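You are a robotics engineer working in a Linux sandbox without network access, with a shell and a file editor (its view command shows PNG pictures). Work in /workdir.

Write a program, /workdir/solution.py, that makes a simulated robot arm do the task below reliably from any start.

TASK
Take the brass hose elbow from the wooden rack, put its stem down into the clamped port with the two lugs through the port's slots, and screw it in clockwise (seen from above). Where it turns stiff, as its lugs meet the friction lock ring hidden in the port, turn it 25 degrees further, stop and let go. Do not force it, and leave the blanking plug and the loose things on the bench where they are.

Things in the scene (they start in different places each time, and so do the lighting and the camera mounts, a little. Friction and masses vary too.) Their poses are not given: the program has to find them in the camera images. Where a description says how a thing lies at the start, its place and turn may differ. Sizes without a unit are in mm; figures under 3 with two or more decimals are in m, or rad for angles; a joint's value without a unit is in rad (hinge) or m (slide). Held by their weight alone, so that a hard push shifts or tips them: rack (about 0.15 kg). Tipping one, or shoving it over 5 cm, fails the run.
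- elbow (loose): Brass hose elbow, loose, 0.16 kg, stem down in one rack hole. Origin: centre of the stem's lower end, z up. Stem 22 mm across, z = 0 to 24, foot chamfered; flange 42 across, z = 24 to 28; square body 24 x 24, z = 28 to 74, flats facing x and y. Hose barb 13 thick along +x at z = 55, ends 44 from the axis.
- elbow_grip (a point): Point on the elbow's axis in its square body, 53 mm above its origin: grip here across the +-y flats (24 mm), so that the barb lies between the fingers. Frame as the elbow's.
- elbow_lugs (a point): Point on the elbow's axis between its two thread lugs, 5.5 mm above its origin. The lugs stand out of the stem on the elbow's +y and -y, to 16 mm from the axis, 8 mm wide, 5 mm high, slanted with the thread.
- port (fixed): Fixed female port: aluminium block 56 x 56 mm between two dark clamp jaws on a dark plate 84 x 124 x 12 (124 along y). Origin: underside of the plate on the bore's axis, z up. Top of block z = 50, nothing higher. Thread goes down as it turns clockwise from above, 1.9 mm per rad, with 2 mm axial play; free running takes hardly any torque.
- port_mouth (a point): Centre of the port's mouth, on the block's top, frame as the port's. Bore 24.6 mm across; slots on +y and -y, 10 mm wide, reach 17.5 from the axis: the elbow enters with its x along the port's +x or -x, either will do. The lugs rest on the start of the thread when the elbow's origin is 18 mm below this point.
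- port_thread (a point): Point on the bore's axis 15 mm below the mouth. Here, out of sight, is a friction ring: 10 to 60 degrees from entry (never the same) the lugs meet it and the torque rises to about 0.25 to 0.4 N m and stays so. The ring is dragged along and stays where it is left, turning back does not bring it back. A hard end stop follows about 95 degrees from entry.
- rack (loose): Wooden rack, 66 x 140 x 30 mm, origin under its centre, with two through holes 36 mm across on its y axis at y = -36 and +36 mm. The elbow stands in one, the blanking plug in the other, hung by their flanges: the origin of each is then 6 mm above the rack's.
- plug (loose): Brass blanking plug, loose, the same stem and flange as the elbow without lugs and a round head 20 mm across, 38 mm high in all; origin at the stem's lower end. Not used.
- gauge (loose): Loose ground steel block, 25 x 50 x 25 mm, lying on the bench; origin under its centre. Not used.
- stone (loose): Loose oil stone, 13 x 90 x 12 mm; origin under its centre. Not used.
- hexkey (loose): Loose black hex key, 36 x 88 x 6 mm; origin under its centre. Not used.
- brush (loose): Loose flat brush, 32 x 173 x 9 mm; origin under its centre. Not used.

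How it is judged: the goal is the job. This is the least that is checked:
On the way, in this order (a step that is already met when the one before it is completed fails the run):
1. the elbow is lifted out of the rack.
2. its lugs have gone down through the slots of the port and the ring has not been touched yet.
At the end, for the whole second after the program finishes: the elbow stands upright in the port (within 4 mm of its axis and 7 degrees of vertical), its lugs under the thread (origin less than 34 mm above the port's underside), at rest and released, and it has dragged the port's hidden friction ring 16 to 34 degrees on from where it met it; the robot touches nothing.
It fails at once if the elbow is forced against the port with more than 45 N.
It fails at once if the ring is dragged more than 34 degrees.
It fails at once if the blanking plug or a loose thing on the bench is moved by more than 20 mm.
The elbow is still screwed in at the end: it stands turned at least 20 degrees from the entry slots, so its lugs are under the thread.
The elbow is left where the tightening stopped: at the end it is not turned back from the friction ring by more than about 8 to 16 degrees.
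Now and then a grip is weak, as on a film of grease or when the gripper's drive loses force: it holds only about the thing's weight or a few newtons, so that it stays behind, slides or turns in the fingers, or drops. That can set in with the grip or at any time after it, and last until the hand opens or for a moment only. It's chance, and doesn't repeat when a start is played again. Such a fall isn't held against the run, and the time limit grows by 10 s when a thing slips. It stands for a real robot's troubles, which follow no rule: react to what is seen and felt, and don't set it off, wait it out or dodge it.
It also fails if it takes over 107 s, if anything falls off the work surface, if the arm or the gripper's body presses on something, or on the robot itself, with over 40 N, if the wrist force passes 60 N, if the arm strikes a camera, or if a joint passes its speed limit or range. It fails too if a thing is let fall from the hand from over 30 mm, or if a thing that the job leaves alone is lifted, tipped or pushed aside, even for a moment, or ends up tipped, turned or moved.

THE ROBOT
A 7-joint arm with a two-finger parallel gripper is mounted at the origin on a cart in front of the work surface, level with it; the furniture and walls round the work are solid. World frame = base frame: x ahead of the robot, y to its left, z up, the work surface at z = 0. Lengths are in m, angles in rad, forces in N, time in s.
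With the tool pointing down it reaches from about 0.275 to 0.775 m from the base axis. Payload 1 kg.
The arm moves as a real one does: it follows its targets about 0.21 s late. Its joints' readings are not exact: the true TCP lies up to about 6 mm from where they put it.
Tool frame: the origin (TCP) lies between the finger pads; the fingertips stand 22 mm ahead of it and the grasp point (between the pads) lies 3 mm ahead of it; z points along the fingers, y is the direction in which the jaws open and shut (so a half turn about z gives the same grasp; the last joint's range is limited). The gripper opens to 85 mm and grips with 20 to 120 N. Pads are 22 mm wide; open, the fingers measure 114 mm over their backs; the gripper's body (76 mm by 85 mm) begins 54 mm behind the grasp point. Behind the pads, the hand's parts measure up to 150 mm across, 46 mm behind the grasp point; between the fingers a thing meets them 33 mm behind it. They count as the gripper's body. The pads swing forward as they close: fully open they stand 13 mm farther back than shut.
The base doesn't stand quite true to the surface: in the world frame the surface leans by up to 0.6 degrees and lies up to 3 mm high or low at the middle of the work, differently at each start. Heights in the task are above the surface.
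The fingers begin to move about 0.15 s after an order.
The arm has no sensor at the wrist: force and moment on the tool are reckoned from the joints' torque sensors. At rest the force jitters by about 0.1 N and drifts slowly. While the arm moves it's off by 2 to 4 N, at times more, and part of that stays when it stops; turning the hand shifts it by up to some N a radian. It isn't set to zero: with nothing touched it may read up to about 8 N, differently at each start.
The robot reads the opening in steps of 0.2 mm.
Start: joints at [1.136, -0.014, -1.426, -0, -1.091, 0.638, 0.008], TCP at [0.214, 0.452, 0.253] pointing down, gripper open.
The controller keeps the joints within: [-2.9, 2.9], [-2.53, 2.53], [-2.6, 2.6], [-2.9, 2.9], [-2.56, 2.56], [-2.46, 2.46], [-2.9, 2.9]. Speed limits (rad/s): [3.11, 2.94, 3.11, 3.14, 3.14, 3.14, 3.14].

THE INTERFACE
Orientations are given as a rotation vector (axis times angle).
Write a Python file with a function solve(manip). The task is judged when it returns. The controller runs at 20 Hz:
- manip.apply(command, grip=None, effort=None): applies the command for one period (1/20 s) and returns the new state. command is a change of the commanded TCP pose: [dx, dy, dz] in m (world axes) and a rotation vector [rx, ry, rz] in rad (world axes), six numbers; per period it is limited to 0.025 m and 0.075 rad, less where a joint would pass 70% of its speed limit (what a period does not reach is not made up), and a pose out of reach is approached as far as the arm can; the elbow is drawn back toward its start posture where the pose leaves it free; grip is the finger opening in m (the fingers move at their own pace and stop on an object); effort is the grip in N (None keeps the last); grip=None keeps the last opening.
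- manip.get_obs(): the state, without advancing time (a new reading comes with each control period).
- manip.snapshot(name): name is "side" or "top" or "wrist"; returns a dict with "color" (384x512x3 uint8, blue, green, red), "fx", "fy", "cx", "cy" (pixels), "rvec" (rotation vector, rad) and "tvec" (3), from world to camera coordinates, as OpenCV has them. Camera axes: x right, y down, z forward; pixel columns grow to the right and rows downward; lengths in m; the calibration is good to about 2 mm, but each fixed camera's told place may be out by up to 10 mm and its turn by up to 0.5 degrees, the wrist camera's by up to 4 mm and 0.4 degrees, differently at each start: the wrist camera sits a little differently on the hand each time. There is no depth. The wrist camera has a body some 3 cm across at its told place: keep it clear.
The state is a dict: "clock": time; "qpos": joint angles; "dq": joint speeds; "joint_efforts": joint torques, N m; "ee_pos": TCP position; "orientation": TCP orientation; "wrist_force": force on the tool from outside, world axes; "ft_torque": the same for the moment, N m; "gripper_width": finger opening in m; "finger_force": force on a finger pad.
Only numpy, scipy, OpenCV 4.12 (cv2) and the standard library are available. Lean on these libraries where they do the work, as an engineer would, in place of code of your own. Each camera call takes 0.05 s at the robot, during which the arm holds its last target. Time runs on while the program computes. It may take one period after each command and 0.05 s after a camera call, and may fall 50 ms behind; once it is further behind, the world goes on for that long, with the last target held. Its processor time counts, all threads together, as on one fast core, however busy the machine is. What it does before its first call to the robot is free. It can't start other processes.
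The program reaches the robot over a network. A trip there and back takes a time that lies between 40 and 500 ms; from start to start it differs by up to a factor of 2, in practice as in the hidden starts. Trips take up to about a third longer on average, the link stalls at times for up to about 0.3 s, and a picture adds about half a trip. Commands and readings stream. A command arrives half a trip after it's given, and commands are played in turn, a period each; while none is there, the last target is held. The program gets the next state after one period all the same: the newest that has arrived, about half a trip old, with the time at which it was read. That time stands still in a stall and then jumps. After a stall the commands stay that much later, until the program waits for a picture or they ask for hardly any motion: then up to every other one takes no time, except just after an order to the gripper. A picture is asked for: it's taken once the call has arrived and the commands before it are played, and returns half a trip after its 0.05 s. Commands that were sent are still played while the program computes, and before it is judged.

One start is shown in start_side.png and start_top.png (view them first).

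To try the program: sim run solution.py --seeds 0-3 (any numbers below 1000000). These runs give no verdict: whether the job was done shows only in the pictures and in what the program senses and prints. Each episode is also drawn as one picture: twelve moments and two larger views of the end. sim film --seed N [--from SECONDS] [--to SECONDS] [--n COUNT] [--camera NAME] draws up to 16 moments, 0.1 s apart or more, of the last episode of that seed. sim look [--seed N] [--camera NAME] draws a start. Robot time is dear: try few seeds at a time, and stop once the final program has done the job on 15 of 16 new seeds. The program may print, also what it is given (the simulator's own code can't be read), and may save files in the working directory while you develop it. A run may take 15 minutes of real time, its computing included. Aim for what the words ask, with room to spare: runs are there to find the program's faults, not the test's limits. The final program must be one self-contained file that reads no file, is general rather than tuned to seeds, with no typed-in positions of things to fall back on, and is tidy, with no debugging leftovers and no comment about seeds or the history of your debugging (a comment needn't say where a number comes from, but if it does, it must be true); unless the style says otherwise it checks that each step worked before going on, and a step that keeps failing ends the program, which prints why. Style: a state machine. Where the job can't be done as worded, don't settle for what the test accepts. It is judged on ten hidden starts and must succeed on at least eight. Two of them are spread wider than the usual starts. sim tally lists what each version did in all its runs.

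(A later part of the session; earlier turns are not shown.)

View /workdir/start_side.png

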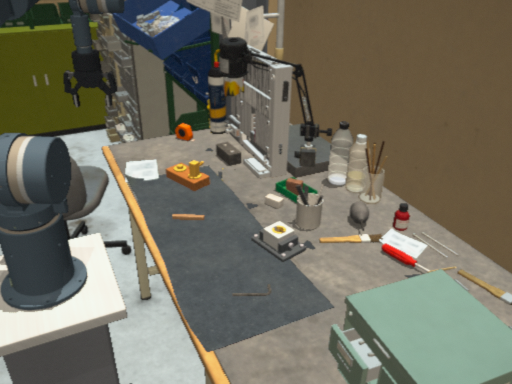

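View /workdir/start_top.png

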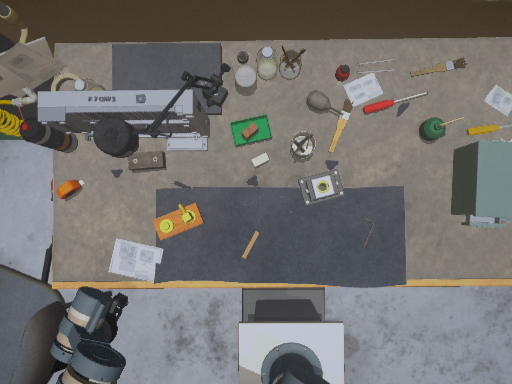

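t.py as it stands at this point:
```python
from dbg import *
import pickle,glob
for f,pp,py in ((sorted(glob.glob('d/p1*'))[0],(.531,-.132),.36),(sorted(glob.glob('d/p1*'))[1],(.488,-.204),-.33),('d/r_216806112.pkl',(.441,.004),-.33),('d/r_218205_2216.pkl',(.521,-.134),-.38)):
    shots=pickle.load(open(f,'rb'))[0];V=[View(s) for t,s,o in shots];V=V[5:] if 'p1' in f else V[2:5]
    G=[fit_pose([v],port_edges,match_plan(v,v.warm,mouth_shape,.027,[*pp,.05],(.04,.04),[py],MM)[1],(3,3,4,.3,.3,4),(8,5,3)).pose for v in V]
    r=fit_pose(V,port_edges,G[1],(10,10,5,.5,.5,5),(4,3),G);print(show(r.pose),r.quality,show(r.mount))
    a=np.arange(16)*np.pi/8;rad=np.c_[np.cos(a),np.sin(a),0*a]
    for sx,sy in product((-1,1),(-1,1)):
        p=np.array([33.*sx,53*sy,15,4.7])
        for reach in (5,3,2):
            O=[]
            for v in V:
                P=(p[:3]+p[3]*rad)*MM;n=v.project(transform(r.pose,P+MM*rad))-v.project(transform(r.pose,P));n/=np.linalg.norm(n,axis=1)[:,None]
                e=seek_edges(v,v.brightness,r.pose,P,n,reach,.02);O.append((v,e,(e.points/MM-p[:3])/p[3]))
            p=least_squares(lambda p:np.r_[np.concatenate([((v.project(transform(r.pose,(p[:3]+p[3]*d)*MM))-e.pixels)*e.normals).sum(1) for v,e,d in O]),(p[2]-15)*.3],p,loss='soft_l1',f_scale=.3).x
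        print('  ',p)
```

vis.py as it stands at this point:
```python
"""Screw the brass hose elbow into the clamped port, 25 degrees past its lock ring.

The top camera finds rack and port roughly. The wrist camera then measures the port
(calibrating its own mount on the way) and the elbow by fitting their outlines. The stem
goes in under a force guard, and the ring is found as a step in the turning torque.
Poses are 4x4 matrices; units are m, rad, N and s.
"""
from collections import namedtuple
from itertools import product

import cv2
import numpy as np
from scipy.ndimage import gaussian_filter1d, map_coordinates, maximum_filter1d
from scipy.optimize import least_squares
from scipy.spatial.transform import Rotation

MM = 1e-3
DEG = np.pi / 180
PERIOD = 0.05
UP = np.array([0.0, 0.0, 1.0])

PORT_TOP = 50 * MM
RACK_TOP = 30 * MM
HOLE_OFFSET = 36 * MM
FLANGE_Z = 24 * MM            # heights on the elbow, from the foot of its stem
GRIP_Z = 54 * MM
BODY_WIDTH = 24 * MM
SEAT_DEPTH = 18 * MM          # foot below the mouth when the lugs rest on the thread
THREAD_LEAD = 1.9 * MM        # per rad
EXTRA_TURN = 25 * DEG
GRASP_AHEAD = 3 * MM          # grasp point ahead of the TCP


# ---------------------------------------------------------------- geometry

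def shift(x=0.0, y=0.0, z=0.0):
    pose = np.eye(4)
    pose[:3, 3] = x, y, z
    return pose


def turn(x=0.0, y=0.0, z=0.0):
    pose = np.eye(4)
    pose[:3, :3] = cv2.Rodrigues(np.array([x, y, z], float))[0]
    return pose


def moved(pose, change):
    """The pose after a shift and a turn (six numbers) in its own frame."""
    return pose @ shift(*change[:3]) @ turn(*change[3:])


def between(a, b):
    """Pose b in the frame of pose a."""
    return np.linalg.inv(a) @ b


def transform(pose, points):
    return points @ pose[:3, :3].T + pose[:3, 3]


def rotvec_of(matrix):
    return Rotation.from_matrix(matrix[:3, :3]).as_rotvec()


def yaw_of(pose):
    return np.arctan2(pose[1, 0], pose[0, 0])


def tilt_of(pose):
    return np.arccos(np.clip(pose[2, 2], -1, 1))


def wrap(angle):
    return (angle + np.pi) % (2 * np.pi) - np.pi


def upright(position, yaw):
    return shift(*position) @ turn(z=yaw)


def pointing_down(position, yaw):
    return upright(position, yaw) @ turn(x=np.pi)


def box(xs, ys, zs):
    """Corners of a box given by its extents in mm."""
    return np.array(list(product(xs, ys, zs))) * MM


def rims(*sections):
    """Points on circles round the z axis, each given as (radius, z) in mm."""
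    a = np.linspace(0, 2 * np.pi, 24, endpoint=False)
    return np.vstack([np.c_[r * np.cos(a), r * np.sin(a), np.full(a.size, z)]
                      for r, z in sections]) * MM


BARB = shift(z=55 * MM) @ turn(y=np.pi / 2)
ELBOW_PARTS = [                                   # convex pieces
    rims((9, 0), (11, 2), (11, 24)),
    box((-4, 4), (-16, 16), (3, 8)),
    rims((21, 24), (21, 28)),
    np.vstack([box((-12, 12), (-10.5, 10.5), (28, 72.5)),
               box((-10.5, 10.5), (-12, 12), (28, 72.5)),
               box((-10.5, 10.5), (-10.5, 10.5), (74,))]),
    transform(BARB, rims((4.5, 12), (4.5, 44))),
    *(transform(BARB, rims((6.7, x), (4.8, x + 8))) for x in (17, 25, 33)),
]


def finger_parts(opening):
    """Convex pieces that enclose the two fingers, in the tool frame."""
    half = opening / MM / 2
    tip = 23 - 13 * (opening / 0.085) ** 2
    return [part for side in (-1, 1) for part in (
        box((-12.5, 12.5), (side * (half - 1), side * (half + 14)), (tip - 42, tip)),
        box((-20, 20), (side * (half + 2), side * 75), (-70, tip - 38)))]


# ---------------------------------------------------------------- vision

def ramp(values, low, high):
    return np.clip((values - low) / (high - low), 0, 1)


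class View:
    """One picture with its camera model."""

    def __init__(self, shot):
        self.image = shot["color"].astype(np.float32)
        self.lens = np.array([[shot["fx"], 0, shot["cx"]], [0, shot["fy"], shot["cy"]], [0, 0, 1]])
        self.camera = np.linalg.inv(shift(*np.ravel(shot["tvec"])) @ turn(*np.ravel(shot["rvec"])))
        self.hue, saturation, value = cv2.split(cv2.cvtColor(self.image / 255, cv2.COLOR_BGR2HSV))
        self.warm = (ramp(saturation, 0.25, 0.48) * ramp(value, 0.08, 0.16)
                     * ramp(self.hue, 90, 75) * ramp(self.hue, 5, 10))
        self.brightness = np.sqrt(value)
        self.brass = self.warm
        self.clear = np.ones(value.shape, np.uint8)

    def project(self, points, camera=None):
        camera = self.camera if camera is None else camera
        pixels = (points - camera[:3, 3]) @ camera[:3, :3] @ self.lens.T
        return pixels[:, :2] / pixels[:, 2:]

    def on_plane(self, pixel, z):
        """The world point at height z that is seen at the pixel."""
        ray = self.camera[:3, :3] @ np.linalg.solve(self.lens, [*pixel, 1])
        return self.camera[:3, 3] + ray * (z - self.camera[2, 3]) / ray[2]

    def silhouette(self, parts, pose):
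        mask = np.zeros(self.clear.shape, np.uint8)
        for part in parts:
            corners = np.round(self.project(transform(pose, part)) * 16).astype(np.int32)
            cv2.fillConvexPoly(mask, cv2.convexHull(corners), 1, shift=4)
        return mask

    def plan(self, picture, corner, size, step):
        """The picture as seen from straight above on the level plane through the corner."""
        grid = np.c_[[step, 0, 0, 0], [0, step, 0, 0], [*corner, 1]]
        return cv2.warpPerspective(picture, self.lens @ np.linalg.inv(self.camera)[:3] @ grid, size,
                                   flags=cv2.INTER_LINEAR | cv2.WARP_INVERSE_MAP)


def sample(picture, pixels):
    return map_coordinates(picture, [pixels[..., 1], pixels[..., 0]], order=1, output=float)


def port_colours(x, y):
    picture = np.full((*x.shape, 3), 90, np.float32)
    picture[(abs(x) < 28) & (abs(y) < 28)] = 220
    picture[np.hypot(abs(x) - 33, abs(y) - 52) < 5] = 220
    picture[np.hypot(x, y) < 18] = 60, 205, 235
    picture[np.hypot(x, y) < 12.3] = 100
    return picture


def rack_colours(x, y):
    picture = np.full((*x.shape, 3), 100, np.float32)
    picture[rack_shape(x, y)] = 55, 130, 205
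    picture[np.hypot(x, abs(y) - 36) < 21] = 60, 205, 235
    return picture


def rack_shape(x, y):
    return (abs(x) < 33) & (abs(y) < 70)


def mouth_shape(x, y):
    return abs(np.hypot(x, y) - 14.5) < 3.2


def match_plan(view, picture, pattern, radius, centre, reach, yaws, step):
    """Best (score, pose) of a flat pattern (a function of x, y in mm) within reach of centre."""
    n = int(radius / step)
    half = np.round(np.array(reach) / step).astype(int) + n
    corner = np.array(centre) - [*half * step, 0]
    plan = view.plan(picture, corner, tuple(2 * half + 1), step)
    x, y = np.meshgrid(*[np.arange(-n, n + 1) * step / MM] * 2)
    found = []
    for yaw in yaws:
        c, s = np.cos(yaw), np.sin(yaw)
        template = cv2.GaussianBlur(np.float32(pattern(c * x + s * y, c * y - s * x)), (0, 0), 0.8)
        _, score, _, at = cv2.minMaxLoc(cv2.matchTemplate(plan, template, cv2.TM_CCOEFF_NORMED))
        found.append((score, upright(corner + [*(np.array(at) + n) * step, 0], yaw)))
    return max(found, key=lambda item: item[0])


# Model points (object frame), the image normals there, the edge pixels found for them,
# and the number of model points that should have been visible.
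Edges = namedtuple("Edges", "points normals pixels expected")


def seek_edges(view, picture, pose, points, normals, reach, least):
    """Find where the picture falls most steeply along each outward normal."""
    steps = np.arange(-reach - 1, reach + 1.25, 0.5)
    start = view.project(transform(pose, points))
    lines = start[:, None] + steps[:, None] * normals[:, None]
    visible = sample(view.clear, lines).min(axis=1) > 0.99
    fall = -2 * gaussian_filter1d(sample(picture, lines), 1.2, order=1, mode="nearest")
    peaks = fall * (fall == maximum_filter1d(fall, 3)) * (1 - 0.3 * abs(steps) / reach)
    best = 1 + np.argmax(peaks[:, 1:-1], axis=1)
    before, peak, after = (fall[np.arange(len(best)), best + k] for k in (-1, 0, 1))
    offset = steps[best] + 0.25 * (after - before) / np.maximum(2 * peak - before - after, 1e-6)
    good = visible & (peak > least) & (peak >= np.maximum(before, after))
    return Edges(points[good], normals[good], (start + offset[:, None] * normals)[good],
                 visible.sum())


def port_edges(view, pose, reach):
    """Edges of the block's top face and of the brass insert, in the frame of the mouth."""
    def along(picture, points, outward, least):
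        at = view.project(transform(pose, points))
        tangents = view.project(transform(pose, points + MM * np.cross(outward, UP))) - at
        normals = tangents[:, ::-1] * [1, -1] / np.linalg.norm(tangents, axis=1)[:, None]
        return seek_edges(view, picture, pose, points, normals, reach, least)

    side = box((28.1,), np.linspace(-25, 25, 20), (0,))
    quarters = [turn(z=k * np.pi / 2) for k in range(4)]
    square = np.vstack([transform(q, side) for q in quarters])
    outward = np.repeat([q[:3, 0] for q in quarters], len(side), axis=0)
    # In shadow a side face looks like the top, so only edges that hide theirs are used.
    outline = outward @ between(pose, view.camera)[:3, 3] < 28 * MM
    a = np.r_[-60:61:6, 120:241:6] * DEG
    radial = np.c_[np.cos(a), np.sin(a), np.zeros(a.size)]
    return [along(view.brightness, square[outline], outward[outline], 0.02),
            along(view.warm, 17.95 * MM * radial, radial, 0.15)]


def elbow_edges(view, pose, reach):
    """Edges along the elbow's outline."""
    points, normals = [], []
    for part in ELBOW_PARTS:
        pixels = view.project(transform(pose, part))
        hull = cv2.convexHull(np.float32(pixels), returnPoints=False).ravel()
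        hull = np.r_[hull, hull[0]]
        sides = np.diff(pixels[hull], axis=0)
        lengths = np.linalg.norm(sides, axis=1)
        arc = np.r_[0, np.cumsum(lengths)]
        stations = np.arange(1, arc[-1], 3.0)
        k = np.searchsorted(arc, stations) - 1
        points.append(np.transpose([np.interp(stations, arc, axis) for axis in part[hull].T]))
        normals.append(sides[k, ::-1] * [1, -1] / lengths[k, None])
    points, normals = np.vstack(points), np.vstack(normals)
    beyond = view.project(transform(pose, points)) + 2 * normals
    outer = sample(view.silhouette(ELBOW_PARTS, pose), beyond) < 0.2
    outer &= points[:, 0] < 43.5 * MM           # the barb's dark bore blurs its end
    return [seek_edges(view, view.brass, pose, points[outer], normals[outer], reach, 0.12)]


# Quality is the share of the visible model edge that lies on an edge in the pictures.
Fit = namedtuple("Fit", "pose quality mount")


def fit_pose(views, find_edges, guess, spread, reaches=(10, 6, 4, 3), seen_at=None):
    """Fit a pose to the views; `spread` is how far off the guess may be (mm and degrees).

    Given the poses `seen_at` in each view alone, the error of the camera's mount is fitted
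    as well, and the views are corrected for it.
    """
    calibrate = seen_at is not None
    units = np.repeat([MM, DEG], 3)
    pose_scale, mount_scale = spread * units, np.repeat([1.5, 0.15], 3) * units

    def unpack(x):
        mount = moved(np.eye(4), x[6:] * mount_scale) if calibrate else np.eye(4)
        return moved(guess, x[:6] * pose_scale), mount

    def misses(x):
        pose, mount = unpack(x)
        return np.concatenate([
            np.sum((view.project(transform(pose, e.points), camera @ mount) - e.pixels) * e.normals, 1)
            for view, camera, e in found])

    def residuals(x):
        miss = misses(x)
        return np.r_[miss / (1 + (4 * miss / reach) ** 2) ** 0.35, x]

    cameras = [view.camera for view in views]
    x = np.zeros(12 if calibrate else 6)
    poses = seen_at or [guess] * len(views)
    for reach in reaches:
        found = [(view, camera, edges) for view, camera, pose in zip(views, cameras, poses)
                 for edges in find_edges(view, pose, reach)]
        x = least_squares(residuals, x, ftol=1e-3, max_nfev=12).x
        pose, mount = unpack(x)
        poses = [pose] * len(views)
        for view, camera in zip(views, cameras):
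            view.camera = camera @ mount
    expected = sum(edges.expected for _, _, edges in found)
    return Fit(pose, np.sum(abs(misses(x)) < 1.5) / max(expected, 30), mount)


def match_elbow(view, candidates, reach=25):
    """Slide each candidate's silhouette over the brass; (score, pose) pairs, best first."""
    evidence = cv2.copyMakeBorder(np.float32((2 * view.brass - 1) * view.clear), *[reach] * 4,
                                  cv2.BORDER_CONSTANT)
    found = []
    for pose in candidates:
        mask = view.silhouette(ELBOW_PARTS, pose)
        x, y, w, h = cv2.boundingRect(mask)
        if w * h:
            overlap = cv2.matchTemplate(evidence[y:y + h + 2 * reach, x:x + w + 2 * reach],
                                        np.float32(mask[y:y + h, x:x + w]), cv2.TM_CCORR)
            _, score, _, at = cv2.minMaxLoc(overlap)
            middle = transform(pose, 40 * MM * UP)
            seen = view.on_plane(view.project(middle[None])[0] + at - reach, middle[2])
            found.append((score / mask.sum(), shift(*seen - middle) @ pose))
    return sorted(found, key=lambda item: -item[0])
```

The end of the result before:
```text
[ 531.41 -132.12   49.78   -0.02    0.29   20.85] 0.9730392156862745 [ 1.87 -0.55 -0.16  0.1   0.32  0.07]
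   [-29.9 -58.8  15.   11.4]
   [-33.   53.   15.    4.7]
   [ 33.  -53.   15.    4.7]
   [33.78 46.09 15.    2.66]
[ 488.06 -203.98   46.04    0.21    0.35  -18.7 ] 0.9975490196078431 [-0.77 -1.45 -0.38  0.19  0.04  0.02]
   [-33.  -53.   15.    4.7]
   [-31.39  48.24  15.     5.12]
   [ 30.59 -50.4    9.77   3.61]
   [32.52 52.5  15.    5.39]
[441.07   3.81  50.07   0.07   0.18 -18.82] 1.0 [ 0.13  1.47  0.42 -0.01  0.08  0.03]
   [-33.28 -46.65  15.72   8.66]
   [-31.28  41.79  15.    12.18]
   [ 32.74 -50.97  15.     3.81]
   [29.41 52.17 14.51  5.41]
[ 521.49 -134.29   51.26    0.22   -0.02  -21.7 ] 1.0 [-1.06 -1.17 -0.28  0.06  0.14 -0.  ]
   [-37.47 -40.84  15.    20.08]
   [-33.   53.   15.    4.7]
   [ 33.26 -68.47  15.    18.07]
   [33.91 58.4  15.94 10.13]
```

```bash
cd /workdir; sed -i 's/p=np.array(\[33.\*sx,53\*sy,15,4.7\])/p=np.array([32.*sx,52*sy,15,5.])/; s/P=(p\[:3\]+p\[3\]\*rad)\*MM/P=(p[:3]+p[3]*rad-[0,0,50])*MM/; s|(e.points/MM-p\[:3\])|(e.points/MM+[0,0,50]-p[:3])|; s/(p\[:3\]+p\[3\]\*d)\*MM/(p[:3]+p[3]*d-[0,0,50])*MM/' t.py; python3 t.py
```

```text
[ 531.41 -132.12   49.78   -0.02    0.29   20.85] 0.9730392156862745 [ 1.87 -0.55 -0.16  0.1   0.32  0.07]
   [-32.1  -52.48  17.04   4.75]
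   [-32.03  53.03  17.35   4.88]
   [ 31.54 -52.43  16.44   4.75]
   [31.64 52.93 17.32  4.72]
[ 488.06 -203.98   46.04    0.21    0.35  -18.7 ] 0.9975490196078431 [-0.77 -1.45 -0.38  0.19  0.04  0.02]
   [-32.23 -52.76  15.68   4.94]
   [-31.87  53.02  17.01   4.86]
   [ 31.71 -52.76  15.68   4.89]
   [31.82 52.94 16.65  4.87]
[441.07   3.81  50.07   0.07   0.18 -18.82] 1.0 [ 0.13  1.47  0.42 -0.01  0.08  0.03]
   [-32.23 -52.78  17.65   4.79]
   [-32.1   52.68  17.59   4.8 ]
   [ 31.45 -52.81  17.06   4.78]
   [31.52 52.67 16.44  4.8 ]
[ 521.49 -134.29   51.26    0.22   -0.02  -21.7 ] 1.0 [-1.06 -1.17 -0.28  0.06  0.14 -0.  ]
   [-32.67 -52.72  14.79   5.23]
   [-32.44  53.36  16.63   4.85]
   [ 31.32 -52.79  14.63   5.07]
   [31.65 53.16 15.74  4.82]
```

```bash
cd /workdir; python3 - <<'E'
s=open('vis.py').read()
a=s.index("    a = np.r_[-60:61:6"); b=s.index("def elbow_edges")
s=s[:a]+'''    radial = rims((1, 0)) / MM
    off_slots = radial[abs(radial[:, 0]) > 0.4]
    screws = np.vstack([head + 4.9 * MM * radial[::2] for head in box((-32, 32), (-53, 53), (-34,))])
    return [along(view.brightness, square[outline], outward[outline], 0.02),
            along(view.warm, 18 * MM * off_slots, off_slots, 0.15),
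            along(view.brightness, screws, np.tile(radial[::2], (4, 1)), 0.02)]


'''+s[b:]
s=s.replace("Edges of the block's top face and of the brass insert, in the frame of the mouth.","Edges of the block's top, the brass insert and the plate's screws, in the mouth's frame.")
s=s.replace('''GRASP_AHEAD = 3 * MM          # grasp point ahead of the TCP
''','''WIND_UP = 1.5 * DEG           # give between half the ring's torque and the ring moving
GRASP_AHEAD = 3 * MM          # grasp point ahead of the TCP
GRIP_FORCE = 70.0
OPENING = 52 * MM
CARRY_HEIGHT = 22 * MM        # of the foot above the port
TURN_SPEED = 8 * DEG
''')
open('vis.py','w').write(s)
s=open('arm.py').read()
s+='''
    def look_at(self, point, yaw, height, back=0.02):
        """Look with the TCP `height` above the point and `back` short of it."""
        self.move(pointing_down(point + height * UP, yaw) @ shift(-back))
        return self.look()

    def anchor(self):
        """At rest and touching nothing: take the servo's standing error out of the target."""
        self.target = self.pose

    def set_fingers(self, opening):
        self.step(grip=opening, effort=GRIP_FORCE)
        self.hold(0.5)

    def give_way(self, unloaded, slack):
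        """One period's shift away from whatever pushes on the tool by more than `slack`."""
        load = self.force - unloaded
        excess = load - np.clip(load, -slack, slack)
        return np.clip(excess, -15, 15) * 0.07 * MM * PERIOD


def easy_yaw(yaw, position, most=np.pi / 2):
    """The yaw, or its opposite if the yaw is more than `most` off the arm's direction."""
    return yaw if abs(wrap(yaw - np.arctan2(position[1], position[0]))) < most else yaw + np.pi


class TorqueTrace:
    """Turning torque against angle, searched for the step where the lugs meet the ring."""

    WINDOW = 12 * DEG
    RISE = 1.5 * DEG              # half the width of the step

    def __init__(self):
        self.angles, self.torques = [], []
        self.earliest = 6 * DEG

    def add(self, angle, torque):
        if not self.angles or angle > self.angles[-1] + 0.15 * DEG:
            self.angles.append(angle)
            self.torques.append(torque)

    def best_step(self):
        """(angle, height) of the most distinct rise so far."""
        angles, torques = np.array(self.angles), np.array(self.torques)
        best = (0.0, np.inf, 0.0)
        for at in np.arange(self.earliest, angles[-1] - self.RISE, 0.5 * DEG):
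            off = angles - at
            near = abs(off) < self.WINDOW
            shape = ramp(off[near], -self.RISE, self.RISE)
            if shape.size < 6 or np.ptp(shape) < 1:
                continue
            shape -= shape.mean()
            match = shape @ torques[near]
            best = max(best, (match / np.linalg.norm(shape), at, match / (shape @ shape)))
        return best[1:]
'''
open('arm.py','w').write(s)
E
cat > job.py <<'E'


# ---------------------------------------------------------------- state machine

class Failure(Exception):
    """The job cannot go on."""


class Job:
    """Each state is a method that does one step, checks it and returns the next state."""

    MAX_VISITS = 5
    NOMINAL_GRIP = shift(z=GRIP_Z + GRASP_AHEAD) @ turn(x=np.pi)

    def __init__(self, manip):
        self.arm = Arm(manip)
        self.visits = Counter()
        self.port = None          # the mouth, its x the way the barb points on entry
        self.rack = None          # centre of its top
        self.wood_hue = None
        self.elbow = None         # where it last stood free
        self.grip = None          # the elbow's pose in the tool frame
        self.unloaded = None      # force reading with the held elbow touching nothing
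        self.trace = TorqueTrace()
        self.ring = None          # angle from entry at which the ring was met

    def run(self):
        state = self.survey
        try:
            while state:
                self.visits[state] += 1
                if self.visits[state] > self.MAX_VISITS:
                    raise Failure(f"step '{state.__name__}' keeps failing")
                state = state()
        except Failure as failure:
            self.say(f"giving up: {failure}")

    def say(self, text):
        print(f"{self.arm.clock:5.1f} s  {text}")

    # ------------------------------------------------------------ sensing

    def mark_brass(self, view):
        view.brass = view.warm * ramp(view.hue, self.wood_hue + 2, self.wood_hue + 9)
        return view

    def hide_mouth(self, view, elbow):
        """Keep the port's brass insert from being taken for a part of the elbow."""
        behind = cv2.dilate(view.silhouette(ELBOW_PARTS, elbow), None)
        view.clear[view.silhouette([rims((18, 0))], self.port) > behind] = 0

    def track_elbow(self, view, expected):
        """The elbow's pose near where it is expected, allowing for a slip; None if not seen."""
        self.mark_brass(view)
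        self.hide_mouth(view, expected)
        fit = fit_pose([view], elbow_edges, expected, (2, 1, 3, 0.5, 2, 1))
        if fit.quality < 0.85:
            slips = [expected @ shift(z=GRIP_Z) @ turn(y=pitch * DEG, z=yaw * DEG)
                     @ shift(z=slide * MM - GRIP_Z)
                     for slide, pitch, yaw in product(range(-30, 13, 6), range(-24, 33, 8), (0,))]
            slips += [expected @ turn(z=yaw * DEG) for yaw in range(-12, 37, 6)]
            fits = [fit_pose([view], elbow_edges, pose, (5, 5, 5, 2, 6, 4), (12, 8, 5, 3, 3))
                    for _, pose in match_elbow(view, slips)[:4]]
            fit = max([fit, *fits], key=lambda f: f.quality)
        return fit.pose if fit.quality > 0.6 else None

    def check_grip(self, view):
        """Update the elbow's pose in the hand; how far its foot has moved, or None if it is gone."""
        if self.arm.width < BODY_WIDTH - 4 * MM:
            return None
        elbow = self.track_elbow(view, view.hand @ self.grip)
        if elbow is None:
            return None
        before, self.grip = self.grip, between(view.hand, elbow)
        DBG('grip',show(between(self.NOMINAL_GRIP,self.grip)),self.arm.width,self.arm.obs['finger_force'],self.arm.force,'inport',show(between(self.port,elbow)))
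        return np.linalg.norm(between(before, self.grip)[:3, 3])

    def recheck_port(self, view):
        """Measure the port past the held elbow, which takes out the play in the arm's joints."""
        view.clear &= 1 - view.silhouette(ELBOW_PARTS, view.hand @ self.grip)
        fit = fit_pose([view], port_edges, self.port, (2, 2, 0.1, 0.01, 0.01, 0.3), (8, 4, 3))
        DBG('port',show(between(self.port,fit.pose)),fit.quality)
        if fit.quality > 0.6:
            self.port = fit.pose

    def in_port(self, hand):
        """Depth of the foot and clockwise angle from entry, for a pose of the hand."""
        elbow = between(self.port, hand @ self.grip)
        return -elbow[2, 3], -yaw_of(elbow)

    def grip_is_square(self):
        off = between(self.NOMINAL_GRIP, self.grip)
        return (np.linalg.norm(off[:3, 3]) < 7 * MM and tilt_of(off) < 7 * DEG
                and self.grip_is_firm())

    def grip_is_firm(self):
        return (abs(self.arm.width - BODY_WIDTH + MM) < 1.5 * MM
                and self.arm.obs["finger_force"] > GRIP_FORCE / 2)

    # ------------------------------------------------------------ states

    def survey(self):
        top = View(self.arm.manip.snapshot("top"))
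        yaws = np.arange(-90, 90, 6) * DEG
        (port_score, self.port), (rack_score, self.rack) = (
            match_plan(top, top.image, colours, radius, (0.5, 0, z), (0.28, 0.6), yaws, 3 * MM)
            for colours, radius, z in ((port_colours, 0.075, PORT_TOP),
                                       (rack_colours, 0.085, RACK_TOP)))
        DBG(port_score,rack_score)
        if min(port_score, rack_score) < 0.45:
            self.say("rack or port not found in the top picture")
            return self.survey
        return self.measure_port

    def measure_port(self):
        """Views with the hand turned three ways tell the port's place from the camera's error."""
        centre = self.port[:3, 3]
        yaw = easy_yaw(yaw_of(self.port) - 0.4, centre) + 0.4
        extra = 0.02 * (self.visits[self.measure_port] - 1)
        views, poses = [], []
        for swing, height in ((1.1, 0.11), (0, 0.07), (-1.2, 0.07)):
            view = self.arm.look_at(centre, yaw + swing, height + extra)
            _, guess = match_plan(view, view.warm, mouth_shape, 0.027, (*centre[:2], PORT_TOP),
                                  (0.04, 0.04), [yaw], MM)
            pose = fit_pose([view], port_edges, guess, (3, 3, 4, 0.3, 0.3, 4), (8, 5, 3)).pose
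            centre, yaw = pose[:3, 3], yaw_of(pose)
            views.append(view)
            poses.append(pose)
        fit = fit_pose(views, port_edges, upright(centre, yaw), (5, 5, 5, 0.4, 0.4, 2), (4, 3), poses)
        DBG(show(fit.pose),fit.quality,show(fit.mount))
        if fit.quality < 0.65:
            self.say("the port's edges do not fit")
            return self.measure_port
        self.port = fit.pose
        self.arm.mount_error = self.arm.mount_error @ fit.mount
        return self.find_in_rack

    def find_in_rack(self):
        centre = self.rack[:3, 3]
        view = self.arm.look_at(centre, easy_yaw(yaw_of(self.rack), centre), 0.125, back=0.05)
        yaws = yaw_of(self.rack) + np.arange(-8, 9, 2) * DEG
        score, rack = match_plan(view, view.warm, rack_shape, 0.09, centre, (0.04, 0.04), yaws,
                                 1.5 * MM)
        if score < 0.6:
            self.say("the rack is not where the top camera saw it")
            return self.find_in_rack
        self.rack = rack
        wood = view.silhouette([box((-33, 33), (-70, 70), (0,))], rack) * view.warm > 0.5
        self.wood_hue = np.percentile(view.hue[wood], 30)
        hung = [rack @ shift(0, side * HOLE_OFFSET, -FLANGE_Z) @ turn(z=yaw * DEG)
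                for side in (-1, 1) for yaw in range(0, 360, 10)]
        if not self.measure_elbow(view, match_elbow(self.mark_brass(view), hung), tilt=0.2):
            self.say("the elbow's outline does not fit")
            return self.find_in_rack
        return self.grasp

    def measure_elbow(self, view, matches, tilt):
        """Fit the best matches, and confirm the winner with a second, closer view."""
        spread = (10, 10, 5, tilt, tilt, 10)
        fit = max((fit_pose([view], elbow_edges, pose, spread) for _, pose in matches[:3]),
                  key=lambda f: f.quality)
        DBG('elbow',matches[0][0],show(fit.pose),fit.quality)
        if fit.quality < 0.55:
            return False
        foot = fit.pose[:3, 3]
        closer = self.arm.look_at(foot, easy_yaw(yaw_of(fit.pose), foot, 2.3), 0.11, back=0)
        fit = fit_pose([view, self.mark_brass(closer)], elbow_edges, fit.pose, spread)
        DBG('elbow',show(fit.pose),fit.quality)
        self.elbow = fit.pose
        return fit.quality > 0.55

    def grasp(self):
        arm = self.arm
        yaw = yaw_of(self.elbow)
        flip = turn(z=easy_yaw(yaw, self.elbow[:3, 3], 2.3) - yaw)
        hand = self.elbow @ flip @ np.linalg.inv(self.NOMINAL_GRIP)
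        self.grip = between(hand, self.elbow)
        arm.anchor()
        arm.step(grip=OPENING, effort=GRIP_FORCE)
        arm.move(hand, speed=0.1)
        arm.set_fingers(0)
        if self.check_grip(arm.look()) is None or not self.grip_is_firm():
            self.say("no firm grip on the flats")
            return self.let_go
        return self.lift

    def lift(self):
        """Lift until the elbow hangs free but is still guided, and see that it came along."""
        arm = self.arm
        start = arm.target
        arm.move(shift(z=12 * MM) @ start, speed=0.03)
        slip = self.check_grip(arm.look())
        if slip is None or slip > 2.5 * MM or not self.grip_is_firm():
            self.say("the elbow slips as it is lifted")
            arm.move(shift(z=min(slip or 12 * MM, 12 * MM)) @ start, speed=0.02)
            return self.let_go
        return self.carry

    def let_go(self):
        self.arm.set_fingers(OPENING)
        self.arm.move(shift(z=0.07) @ self.arm.target, speed=0.15)
        return self.find_in_rack

    def carry(self):
        """End a little past the mouth, where the flange hides the port's brass from the camera."""
        arm = self.arm
        goal = self.port @ shift(z=CARRY_HEIGHT) @ np.linalg.inv(self.grip)
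        sight = between(self.grip @ shift(z=FLANGE_Z), arm.told_mount)[:3, 3]
        goal = shift(*self.port[:3, :2] @ sight[:2] * (CARRY_HEIGHT + FLANGE_Z) / sight[2]) @ goal
        arm.move(shift(z=goal[2, 3] - arm.target[2, 3]) @ arm.target, speed=0.1)
        for pose in arm.path(goal, speed=0.3):
            arm.step(pose)
            if arm.width < BODY_WIDTH / 2:
                return self.lost
        view = arm.look()
        slip = self.check_grip(view)
        if slip is None:
            return self.lost
        if slip > 2.5 * MM:
            self.say(f"the elbow has slid {slip / MM:.0f} mm in the fingers")
        self.recheck_port(view)
        return self.align

    def align(self):
        arm = self.arm
        arm.anchor()
        arm.move(self.port @ shift(z=4 * MM) @ np.linalg.inv(self.grip), speed=0.05, spin=0.5)
        view = arm.look()
        slip = self.check_grip(view)
        if slip is None:
            return self.lost
        self.recheck_port(view)
        self.unloaded = arm.force
        return self.insert

    def insert(self):
        """Feel down into the port. The target never leads the arm far, which bounds the force."""
        arm = self.arm
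        x, y, yaw = ((0, 0, 0), (0, 0, 0), (1, 0, 3), (-1, 0, -3), (0, 0, 0))[self.visits[self.insert] - 1]
        mouth = self.port @ shift(x * MM, y * MM) @ turn(z=yaw * DEG)
        arm.anchor()
        depth, give = self.in_port(arm.pose)[0], np.zeros(3)

        def hand_at(depth):
            return shift(*give) @ mouth @ shift(z=-depth) @ np.linalg.inv(self.grip)

        arm.move(hand_at(depth), speed=0.02, spin=0.3)
        deadline = arm.clock + 20
        while (arm.force[2] - self.unloaded[2] < 8 and depth < SEAT_DEPTH + 5 * MM
               and np.linalg.norm(arm.force - self.unloaded) < 20
               and arm.width > BODY_WIDTH / 2 and arm.clock < deadline):
            lead = self.in_port(arm.pose)[0] + 2 * MM
            depth = np.clip(lead, depth, depth + 6 * MM * PERIOD)
            give[:2] += arm.give_way(self.unloaded, 2.5)[:2]
            arm.step(hand_at(depth))
        DBG('stop',depth,self.in_port(arm.pose),give/MM,arm.force-self.unloaded)
        arm.step(hand_at(min(depth, self.in_port(arm.pose)[0] - 0.5 * MM)))
        view = arm.look()
        if self.check_grip(view) is None:
            return self.lost
        depth = self.in_port(view.hand)[0]
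        if depth < SEAT_DEPTH - 2.5 * MM:
            self.say(f"the stem stops {depth / MM:.0f} mm into the port")
            arm.move(shift(z=max(depth, 0) + 6 * MM) @ arm.target, speed=0.02)
            arm.look()
            return self.align
        self.say(f"lugs through the slots, foot {depth / MM:.1f} mm deep")
        return self.find_ring if self.grip_is_square() else self.regrip

    def screw(self, goal, enough=lambda: False):
        """Follow the thread to an angle, or until `enough`; False if the grip gave way."""
        arm = self.arm
        angle = self.in_port(arm.pose)[1]
        steps = max(1, round(abs(goal - angle) / (TURN_SPEED * PERIOD)))
        bit = (goal - angle) / steps
        axis = self.port
        firm = True
        for k in range(steps + 60):
            torque = arm.obs["ft_torque"][2]
            reached = self.in_port(arm.pose)[1]
            firm = self.grip_is_firm()
            if not firm:
                break
            self.trace.add(reached, torque)
            if (torque - self.trace.torques[0] > 1.1
                    or np.linalg.norm(arm.force - self.unloaded) > 35):
                arm.set_fingers(OPENING)
                raise Failure("the elbow jams in the thread")
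            if enough() or (k >= steps and abs(reached - goal) < 0.7 * DEG):
                break
            advance = turn(z=-bit) @ shift(z=-bit * THREAD_LEAD) if k < steps else np.eye(4)
            hand = between(axis, arm.target)
            axis = shift(*arm.give_way(self.unloaded, 3.5)) @ axis
            arm.step(axis @ advance @ hand)
        return self.check_grip(arm.look()) is not None and firm and self.grip_is_square()

    def find_ring(self):
        """Turn until the torque has stepped up and stayed there for some degrees."""
        def stepped():
            at, height = self.trace.best_step()
            return height > 0.12 and self.trace.angles[-1] > at + 8 * DEG

        for _ in range(30):
            if np.max(abs(self.arm.force - self.unloaded)) > 4:
                self.arm.step(shift(*self.arm.give_way(self.unloaded, 0)) @ self.arm.target)
        if not self.screw(78 * DEG, stepped):
            return self.regrip
        at, height = self.trace.best_step()
        DBG('step',at/DEG,height,self.trace.angles[-1]/DEG)
        if height < 0.1 and self.trace.angles[-1] > 75 * DEG:
            self.arm.set_fingers(OPENING)
            raise Failure("no stiff point where the ring should be")
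        return self.tighten if height > 0.23 else self.confirm_ring

    def confirm_ring(self):
        """A small step may be sensor drift. The ring's torque goes when the lugs leave it."""
        at, height = self.trace.best_step()
        angle = self.trace.angles[-1]
        torques = [self.trace.torques[-1]]
        for goal in (angle - 5 * DEG, angle + DEG):
            if not self.screw(goal):
                return self.regrip
            torques.append(self.arm.obs["ft_torque"][2])
        relief = (torques[0] + torques[2]) / 2 - torques[1]
        DBG('relief',torques,relief)
        if 2 * relief + height > 0.45:
            return self.tighten
        self.trace.earliest = angle - 3 * DEG
        return self.find_ring

    def tighten(self):
        if self.ring is None:
            self.ring, height = self.trace.best_step()
            self.say(f"ring met {self.ring / DEG:.1f} degrees from entry, {height:.2f} N m")
        goal = self.ring + WIND_UP + EXTRA_TURN
        if not self.screw(goal):
            return self.regrip
        return self.release if self.in_port(self.arm.pose)[1] > goal - 2 * DEG else self.tighten

    def regrip(self):
        """The port holds the elbow while the hand opens and takes it squarely again."""
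        arm = self.arm
        self.say("the grip has slipped; taking a new one")
        arm.set_fingers(OPENING)
        view = arm.look()
        elbow = self.track_elbow(view, view.hand @ self.grip)
        if elbow is None:
            return self.lost
        arm.anchor()
        body = transform(elbow, GRIP_Z * UP)
        hand = pointing_down(body + GRASP_AHEAD * UP, yaw_of(elbow))
        arm.move(hand, speed=0.05, spin=0.6)
        self.grip = between(hand, elbow)
        arm.set_fingers(0)
        if self.check_grip(arm.look()) is None or not self.grip_is_square():
            return self.regrip
        return self.find_ring if self.ring is None else self.tighten

    def lost(self):
        raise Failure("the elbow is lost")

    def release(self):
        arm = self.arm
        held = arm.pose @ self.grip
        turned = self.in_port(arm.pose)[1] - self.ring - WIND_UP
        arm.set_fingers(OPENING)
        view = arm.look()
        if arm.width < OPENING - 5 * MM:
            return self.release
        elbow = self.track_elbow(view, held)
        arm.move(shift(z=0.07) @ arm.target, speed=0.15)
        arm.hold(0.5)
        if elbow is None:
            raise Failure("the elbow is not seen standing in the port")
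        elbow = between(self.port, elbow)
        DBG(show(elbow))
        self.say(f"done: turned {turned / DEG:.1f} degrees past the ring; the elbow rests "
                 f"{-yaw_of(elbow) / DEG:.1f} degrees from entry, {-elbow[2, 3] / MM:.1f} mm deep, "
                 f"leaning {tilt_of(elbow) / DEG:.1f} degrees")
        return None


def solve(manip):
    cv2.setNumThreads(1)
    Job(manip).run()
E
sed -i 's/from collections import namedtuple/from collections import Counter, namedtuple/' vis.py
cat >> rec.py <<'E'
def DBG(*a): print('      ',*[round(float(x),4) if isinstance(x,(float,np.floating)) else x for x in a])
class _C(Counter):
    def __setitem__(s,k,v): s.job.arm.manip.tag=k.__name__; print('   >',k.__name__,round(s.job.arm.clock,1)); super().__setitem__(k,v)
_run=Job.run
def _r(s): s.visits=_C(); s.visits.job=s; _run(s)
Job.run=_r
E
cat > mk.sh <<'E'
cat vis.py arm.py job.py rec.py > dev.py
cat vis.py arm.py job.py | grep -v '^ *DBG(' > solution.py
E
sh mk.sh; sim run dev.py --seeds 0-3
```

```text
seed 0: ran (59.51 s, 0.75 s of it while the program computed)
  peaks (forces smoothed over 0.04 s; joint_speed as a share of its limit): {'wrist_N': 12.92, 'joint_speed': 0.39}
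  printed:
    d/r_218980_2216.pkl
       > survey 0.3
           0.8859 0.9132
       > measure_port 0.3
           [ 521.5  -134.19   51.48    0.6     0.64  -21.86] 0.9815 [-1.22 -1.3  -0.32  0.05  0.18  0.05]
       > find_in_rack 9.4
           elbow 0.8876 [478.82 223.2    8.95   0.09   0.15 -23.21] 1.0
           elbow [478.71 223.2    8.61   0.19   0.32 -23.11] 0.9956
       > grasp 14.1
           grip [-0.38 -0.32 -0.28  0.13  0.76 -0.04] 0.0233 69.2642 [ 2.91 -1.55  5.59] inport [-172.23  315.93  -47.87   -0.19    0.37   -1.38]
       > lift 16.4
           grip [-0.34 -0.35 -0.2   0.08  0.79 -0.04] 0.0233 68.5677 [ 3.6  -2.21 -8.72] inport [-172.63  315.69  -37.51   -0.27    0.44   -1.37]
       > carry 17.7
           grip [-1.41 -0.36 -0.51 -0.02  1.56 -0.09] 0.0233 68.587 [ 4.26 -0.48 -6.38] inport [17.22  4.76 21.34 -0.06  0.8  -0.09]
           port [-0.07 -0.12 -0.    0.    0.    0.02] 0.9167
       > align 21.2
           grip [-1.58 -0.52 -1.47 -0.06  1.08 -0.09] 0.0233 68.5698 [ 5.38 -0.22 -6.86] inport [ 0.57 -0.29  3.23 -0.   -0.49 -0.06]
           port [ 0.08 -0.06 -0.    0.    0.    0.  ] 0.9545
       > insert 22.9
           stop 0.0075 (np.float64(0.00557811402326136), np.float64(5.0329911144812836e-05)) [0. 0. 0.] [-3.09 -1.16  8.81]
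           grip [-1.7  -0.55 -0.93 -0.17  1.54 -0.08] 0.0233 68.6441 [ 2.32 -0.74 -6.46] inport [-1.18 -0.66 -6.7  -0.18  0.59  0.  ]
     27.5 s  the stem stops 7 mm into the port
       > align 29.4
           grip [-1.66 -0.59 -0.83 -0.19  1.57 -0.06] 0.0233 68.5993 [ 5.67 -0.56 -6.6 ] inport [-0.6  -0.34  4.65 -0.12  0.13  0.04]
           port [-0.01  0.01 -0.    0.    0.    0.  ] 0.9556
       > insert 30.5
           stop 0.0068 (np.float64(0.0048951153966071), np.float64(0.0003993956324299415)) [-0.01  0.    0.  ] [-3.75  0.58  8.74]
           grip [-1.61 -0.53 -1.01 -0.13  1.39 -0.11] 0.0233 70.163 [0.73 0.38 7.32] inport [ 0.15 -0.24 -5.41  0.08 -0.2  -0.07]
     34.9 s  the stem stops 5 mm into the port
       > align 36.6
           grip [-1.6  -0.55 -1.07 -0.14  1.35 -0.08] 0.0233 68.7831 [ 4.26 -1.99 -6.23] inport [ 0.24 -0.09  6.37  0.06 -0.18 -0.03]
           port [ 0.    0.01 -0.    0.    0.   -0.  ] 0.9556
       > insert 37.8
           stop 0.0062 (np.float64(0.004257285869244169), np.float64(-0.0533118483195364)) [-0.01  0.02  0.  ] [-5.18  3.56  8.11]
           grip [-1.72 -0.51 -0.98 -0.1   1.5  -0.1 ] 0.0233 70.1877 [-2.2   2.43  5.58] inport [ 0.16 -0.   -5.3  -0.04  0.29  3.03]
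     41.9 s  the stem stops 5 mm into the port
       > align 43.5
           grip [-1.61 -0.57 -0.89 -0.16  1.48 -0.04] 0.0233 68.5773 [ 4.27 -0.82 -7.07] inport [ 0.31  0.18  5.51 -0.    0.    0.18]
           port [ 0.01 -0.01 -0.    0.    0.    0.  ] 0.9545
       > insert 44.6
           stop 0.0069 (np.float64(0.0050617405268273755), np.float64(0.051953975687336625)) [0. 0. 0.] [-1.27 -0.69  8.43]
           grip [-1.57 -0.56 -0.99 -0.2   1.4  -0.09] 0.0233 68.816 [ 4.35  0.27 -4.91] inport [-1.36 -0.07 -7.55 -0.1  -0.06 -3.03]
     49.2 s  the stem stops 8 mm into the port
       > align 51.1
           grip [-1.71 -0.62 -1.24 -0.24  1.34 -0.14] 0.0233 68.6183 [ 4.03 -1.87 -8.19] inport [-0.79 -1.31  5.37 -0.22 -0.03 -0.14]
           port [ 0.02  0.01 -0.    0.    0.   -0.  ] 0.9565
       > insert 52.2
           stop 0.0071 (np.float64(0.005205108642453653), np.float64(0.0001028831818780725)) [0. 0. 0.] [-3.28  2.05  8.31]
           grip [-1.63 -0.59 -1.35 -0.15  1.18 -0.06] 0.0233 69.9849 [-0.68  0.74  3.81] inport [-0.2   0.3  -6.39  0.15 -0.1   0.1 ]
     56.3 s  the stem stops 6 mm into the port
       > align 58.1
     58.1 s  giving up: step 'align' keeps failing
seed 1: ran (59.66 s, 0.74 s of it while the program computed)
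  peaks (forces smoothed over 0.04 s; joint_speed as a share of its limit): {'wrist_N': 26.65, 'joint_speed': 0.37}
  printed:
    d/r_218980_0098.pkl
       > survey 0.4
           0.837 0.9023
       > measure_port 0.4
           [ 531.36 -132.05   49.38    0.44    0.66   20.85] 0.9656 [ 2.38 -0.38 -0.06  0.16  0.16 -0.01]
       > find_in_rack 9.9
           elbow 0.8093 [484.03 337.03   3.3   -0.07   0.12   6.5 ] 0.991
           elbow [484.01 336.77   3.7   -0.03   0.44   6.63] 0.9914
       > grasp 14.2
           grip [-0.93  0.03  1.02  0.    1.02 -0.01] 0.0233 69.5968 [-4.29 -4.38  8.07] inport [122.82 454.88 -46.69  -0.29   0.7  -14.25]
       > lift 16.6
           grip [-0.91  0.01  1.07 -0.09  1.06 -0.09] 0.0233 68.5497 [-2.21 -3.17 -2.85] inport [122.15 454.8  -36.61  -0.41   0.81 -14.33]
       > carry 18.2
           grip [-1.01 -0.13  0.66 -0.13  0.89  0.04] 0.0233 68.5047 [-1.55 -3.97 -3.25] inport [18.86  3.86 20.74 -0.06 -0.08  0.13]
           port [-0.23 -0.14  0.    0.   -0.    0.01] 1.0
       > align 22.3
           grip [-1.1  -0.22 -0.1  -0.14  0.45  0.1 ] 0.0233 68.5089 [-0.63 -2.9  -3.37] inport [ 0.38 -0.66  3.48 -0.02 -0.47  0.02]
           port [ 0.03 -0.01  0.    0.   -0.    0.03] 1.0
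       > insert 24.0
           stop 0.0216 (np.float64(0.019664281711834014), np.float64(6.418562033933343e-05)) [-0.31  0.    0.  ] [-5.59 -0.54  8.47]
           grip [-1.43  0.03  0.89 -0.1   1.38 -0.12] 0.0233 70.3026 [-8.39 -2.3  12.65] inport [ -0.55   0.04 -18.75   0.01   0.92  -0.23]
     33.3 s  lugs through the slots, foot 18.8 mm deep
       > find_ring 33.3
           grip [-0.79  0.05  0.39  0.09  0.65  0.24] 0.0233 69.7785 [  6.14  -7.11 -25.31] inport [ -1.09   1.65 -17.98   0.28   0.3  -28.64]
           step 16.5 0.1374 24.5246
       > confirm_ring 39.3
           grip [-0.85  0.08  0.5   0.13  0.68  0.21] 0.0233 71.5773 [  3.52  -5.56 -10.63] inport [ -1.06   1.51 -17.72   0.25   0.28 -19.69]
           grip [-0.88  0.15  0.38  0.25  0.69  0.33] 0.0233 70.7504 [  2.96  -5.2  -20.06] inport [ -1.01   1.66 -17.92   0.41   0.31 -25.26]
           relief [np.float64(-0.2642425607201117), np.float64(-0.3071574819796608), np.float64(-0.2228076903364702)] 0.0636
       > find_ring 44.2
           grip [-1.46  0.14  0.63  0.28  1.26  0.4 ] 0.0233 73.0321 [-1.52  2.73 -1.35] inport [  0.24   1.28 -21.01   0.47   0.8  -71.4 ]
           step 58.5246 0.3693 66.767
       > tighten 52.1
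     52.1 s  ring met 58.5 degrees from entry, 0.37 N m
           grip [-1.33  0.16  0.58  0.32  1.15  0.39] 0.0233 72.6982 [-1.3  -0.34 -5.46] inport [  0.07   1.3  -21.26   0.44   0.74 -85.06]
       > release 55.3
           [ -0.16   1.48 -22.42  -0.06   4.57 -81.66]
     58.0 s  done: turned 25.0 degrees past the ring; the elbow rests 81.7 degrees from entry, 22.4 mm deep, leaning 4.6 degrees
seed 2: ran (53.35 s, 0.97 s of it while the program computed)
  peaks (forces smoothed over 0.04 s; joint_speed as a share of its limit): {'wrist_N': 21.32, 'joint_speed': 0.39}
  printed:
    d/r_218980_0177.pkl
       > survey 0.4
           0.8839 0.6961
       > measure_port 0.4
           [ 487.96 -203.93   46.11    0.56    0.59  -18.74] 0.9894 [-0.57 -1.8  -0.52  0.07 -0.03 -0.01]
       > find_in_rack 10.1
           elbow 0.7745 [549.03 143.16   1.29  -0.1    0.13 -71.2 ] 0.9744
           elbow [550.25 143.66   4.23  -0.17   0.35 -71.35] 0.9303
       > grasp 14.4
           grip [-1.53  0.08 -0.8  -0.08  0.77 -0.1 ] 0.0233 69.5722 [-4.56 -0.73  7.9 ] inport [-52.83 349.35 -46.09  -0.08   0.31 -52.82]
       > lift 16.7
           grip [-1.52  0.05 -0.86 -0.11  0.76 -0.11] 0.0233 68.6101 [-1.21 -0.67 -5.65] inport [-53.5  349.08 -36.35  -0.2    0.3  -52.82]
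       > carry 18.3
           grip [-2.55 -0.02 -1.21 -0.19  1.69 -0.01] 0.0233 68.6105 [-1.25 -1.71 -6.11] inport [17.06  3.26 24.59 -0.21  0.78 -0.61]
           port [-0.06  0.07 -0.    0.    0.    0.06] 1.0
       > align 21.8
           grip [-2.29 -0.01 -2.64 -0.07  0.5  -0.06] 0.0233 68.5888 [-1.82 -1.61 -5.25] inport [ 1.33 -0.6   1.99  0.14 -1.2  -0.02]
           port [ 0.02 -0.05 -0.01  0.    0.    0.01] 1.0
       > insert 23.4
           stop 0.008 (np.float64(0.00609388555154336), np.float64(7.818437490778558e-05)) [0. 0. 0.] [-1.83 -1.11  8.98]
           grip [-2.18  0.01 -2.74 -0.02  0.33 -0.01] 0.0233 68.7014 [-3.45 -2.35 -5.88] inport [-1.15 -0.03 -8.76  0.05 -0.01  0.05]
     28.1 s  the stem stops 9 mm into the port
       > align 30.1
           grip [-2.14 -0.08 -2.81 -0.22  0.17 -0.24] 0.0233 68.6713 [-1.1  -1.9  -6.66] inport [ 0.4   0.34  5.58 -0.15 -0.21 -0.22]
           port [-0.02  0.01 -0.01 -0.    0.   -0.02] 1.0
       > insert 31.4
           stop 0.0224 (np.float64(0.020433576900400603), np.float64(0.000256050825500518)) [-0.26  0.    0.  ] [-6.53  2.73 12.44]
           grip [-2.7  -0.06 -1.63 -0.28  1.53 -0.14] 0.0233 71.1858 [-9.1   1.95 13.94] inport [ -1.04  -0.5  -19.34  -0.09   1.39   0.09]
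     38.4 s  lugs through the slots, foot 19.3 mm deep
       > find_ring 38.4
           grip [-1.83 -0.   -2.45 -0.2  -0.06 -0.05] 0.0233 70.076 [  3.45  -3.03 -20.2 ] inport [ -1.04   0.72 -19.3    0.09  -0.16 -39.23]
           step 26.0 0.4429 34.359
       > tighten 45.8
     45.8 s  ring met 26.0 degrees from entry, 0.44 N m
           grip [-1.94  0.05 -2.23 -0.14  0.16 -0.19] 0.0233 72.4615 [ 0.1  -1.17 -2.32] inport [ -1.12   0.56 -19.87   0.07   0.02 -52.65]
       > release 48.8
           [ -1.28   0.73 -22.85   0.16   3.8  -48.31]
     51.7 s  done: turned 25.1 degrees past the ring; the elbow rests 48.3 degrees from entry, 22.8 mm deep, leaning 3.8 degrees
seed 3: ran (58.19 s, 0.84 s of it while the program computed)
  peaks (forces smoothed over 0.04 s; joint_speed as a share of its limit): {'wrist_N': 33.72, 'joint_speed': 0.4}
  printed:
    d/r_218980_1689.pkl
       > survey 0.5
           0.9142 0.9052
       > measure_port 0.5
           [502.71  10.95  47.36   0.44   0.06   3.93] 0.9153 [-0.19  0.57  0.19 -0.04  0.13  0.04]
       > find_in_rack 9.9
           elbow 0.8663 [532.27 237.36   3.55   0.16  -0.14 -34.44] 0.9915
           elbow [532.3  237.61   2.29   0.25   0.04 -34.25] 0.9956
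       > grasp 13.6
           grip [-0.15 -0.1   1.23  0.26  0.56  0.24] 0.0233 69.6744 [ 0.42 -2.63 10.62] inport [ 45.49 223.73 -45.42   0.21   0.28 -37.96]
       > lift 16.1
           grip [-0.22 -0.03  1.07  0.35  0.61  0.25] 0.0233 68.7001 [ 1.16 -0.54 -1.47] inport [ 44.94 223.73 -35.51   0.24   0.36 -37.94]
       > carry 17.7
           grip [-1.12  0.05  1.16  0.41  1.41  0.23] 0.0233 68.6609 [ 1.98 -0.6  -1.67] inport [20.16  5.31 23.54  0.16  0.74 -0.42]
           port [-0.08  0.01  0.    0.    0.   -0.03] 0.9697
       > align 20.7
           grip [-1.07 -0.01 -0.17  0.47  0.46  0.33] 0.0233 68.646 [ 1.81 -0.66 -1.36] inport [ 0.19 -1.4   2.53 -0.04 -0.97  0.11]
           port [ 0.06 -0.12  0.01  0.   -0.    0.05] 0.9773
       > insert 22.6
           stop 0.0075 (np.float64(0.005612731153665194), np.float64(-0.00030891390055400053)) [0. 0. 0.] [-1.64  0.2   8.87]
           grip [-0.96  0.09 -0.18  0.55  0.36  0.3 ] 0.0233 68.8438 [-0.25 -0.93 -1.03] inport [-0.75 -0.   -7.84  0.06  0.01 -0.02]
     27.8 s  the stem stops 8 mm into the port
       > align 29.8
           grip [-1.    0.07 -0.3   0.59  0.33  0.37] 0.0233 68.8008 [ 2.42 -0.5  -1.33] inport [ 1.46  0.28  7.49  0.12 -0.27  0.04]
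           port [-0.01  0.03  0.01  0.   -0.    0.03] 0.9773
       > insert 31.1
           stop 0.022 (np.float64(0.020010629299314506), np.float64(-0.0005297162380197449)) [-0.48  0.    0.  ] [-6.08 -0.78  8.56]
           grip [-1.17  0.04 -0.02  0.45  0.59  0.19] 0.0233 71.1922 [-6.56 -0.74 19.39] inport [ -0.32  -0.5  -19.84  -0.24   0.24  -0.15]
     39.2 s  lugs through the slots, foot 19.8 mm deep
       > find_ring 39.2
           grip [-0.98  0.05  0.3   0.48  0.72  0.32] 0.0233 75.2697 [ 0.53 -2.85  5.74] inport [ -1.22   0.79 -21.42  -0.38   0.32 -68.72]
           step 55.0 0.3479 63.3238
       > tighten 50.4
     50.4 s  ring met 55.0 degrees from entry, 0.35 N m
           grip [-1.01  0.03  0.23  0.44  0.75  0.33] 0.0233 75.2447 [-1.42 -2.83  5.64] inport [ -0.84   1.18 -21.9   -0.36   0.44 -81.66]
       > release 53.6
           [ -0.94   1.03 -22.99   0.09   1.97 -78.26]
     56.4 s  done: turned 25.2 degrees past the ring; the elbow rests 78.3 degrees from entry, 23.0 mm deep, leaning 2.0 degrees
seed 0 drawn, picture: /workdir/pics/film_10_0.png
seed 1 drawn, picture: /workdir/pics/film_10_1.png
seed 2 drawn, picture: /workdir/pics/film_10_2.png
seed 3 drawn, picture: /workdir/pics/film_10_3.png
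4 run
```

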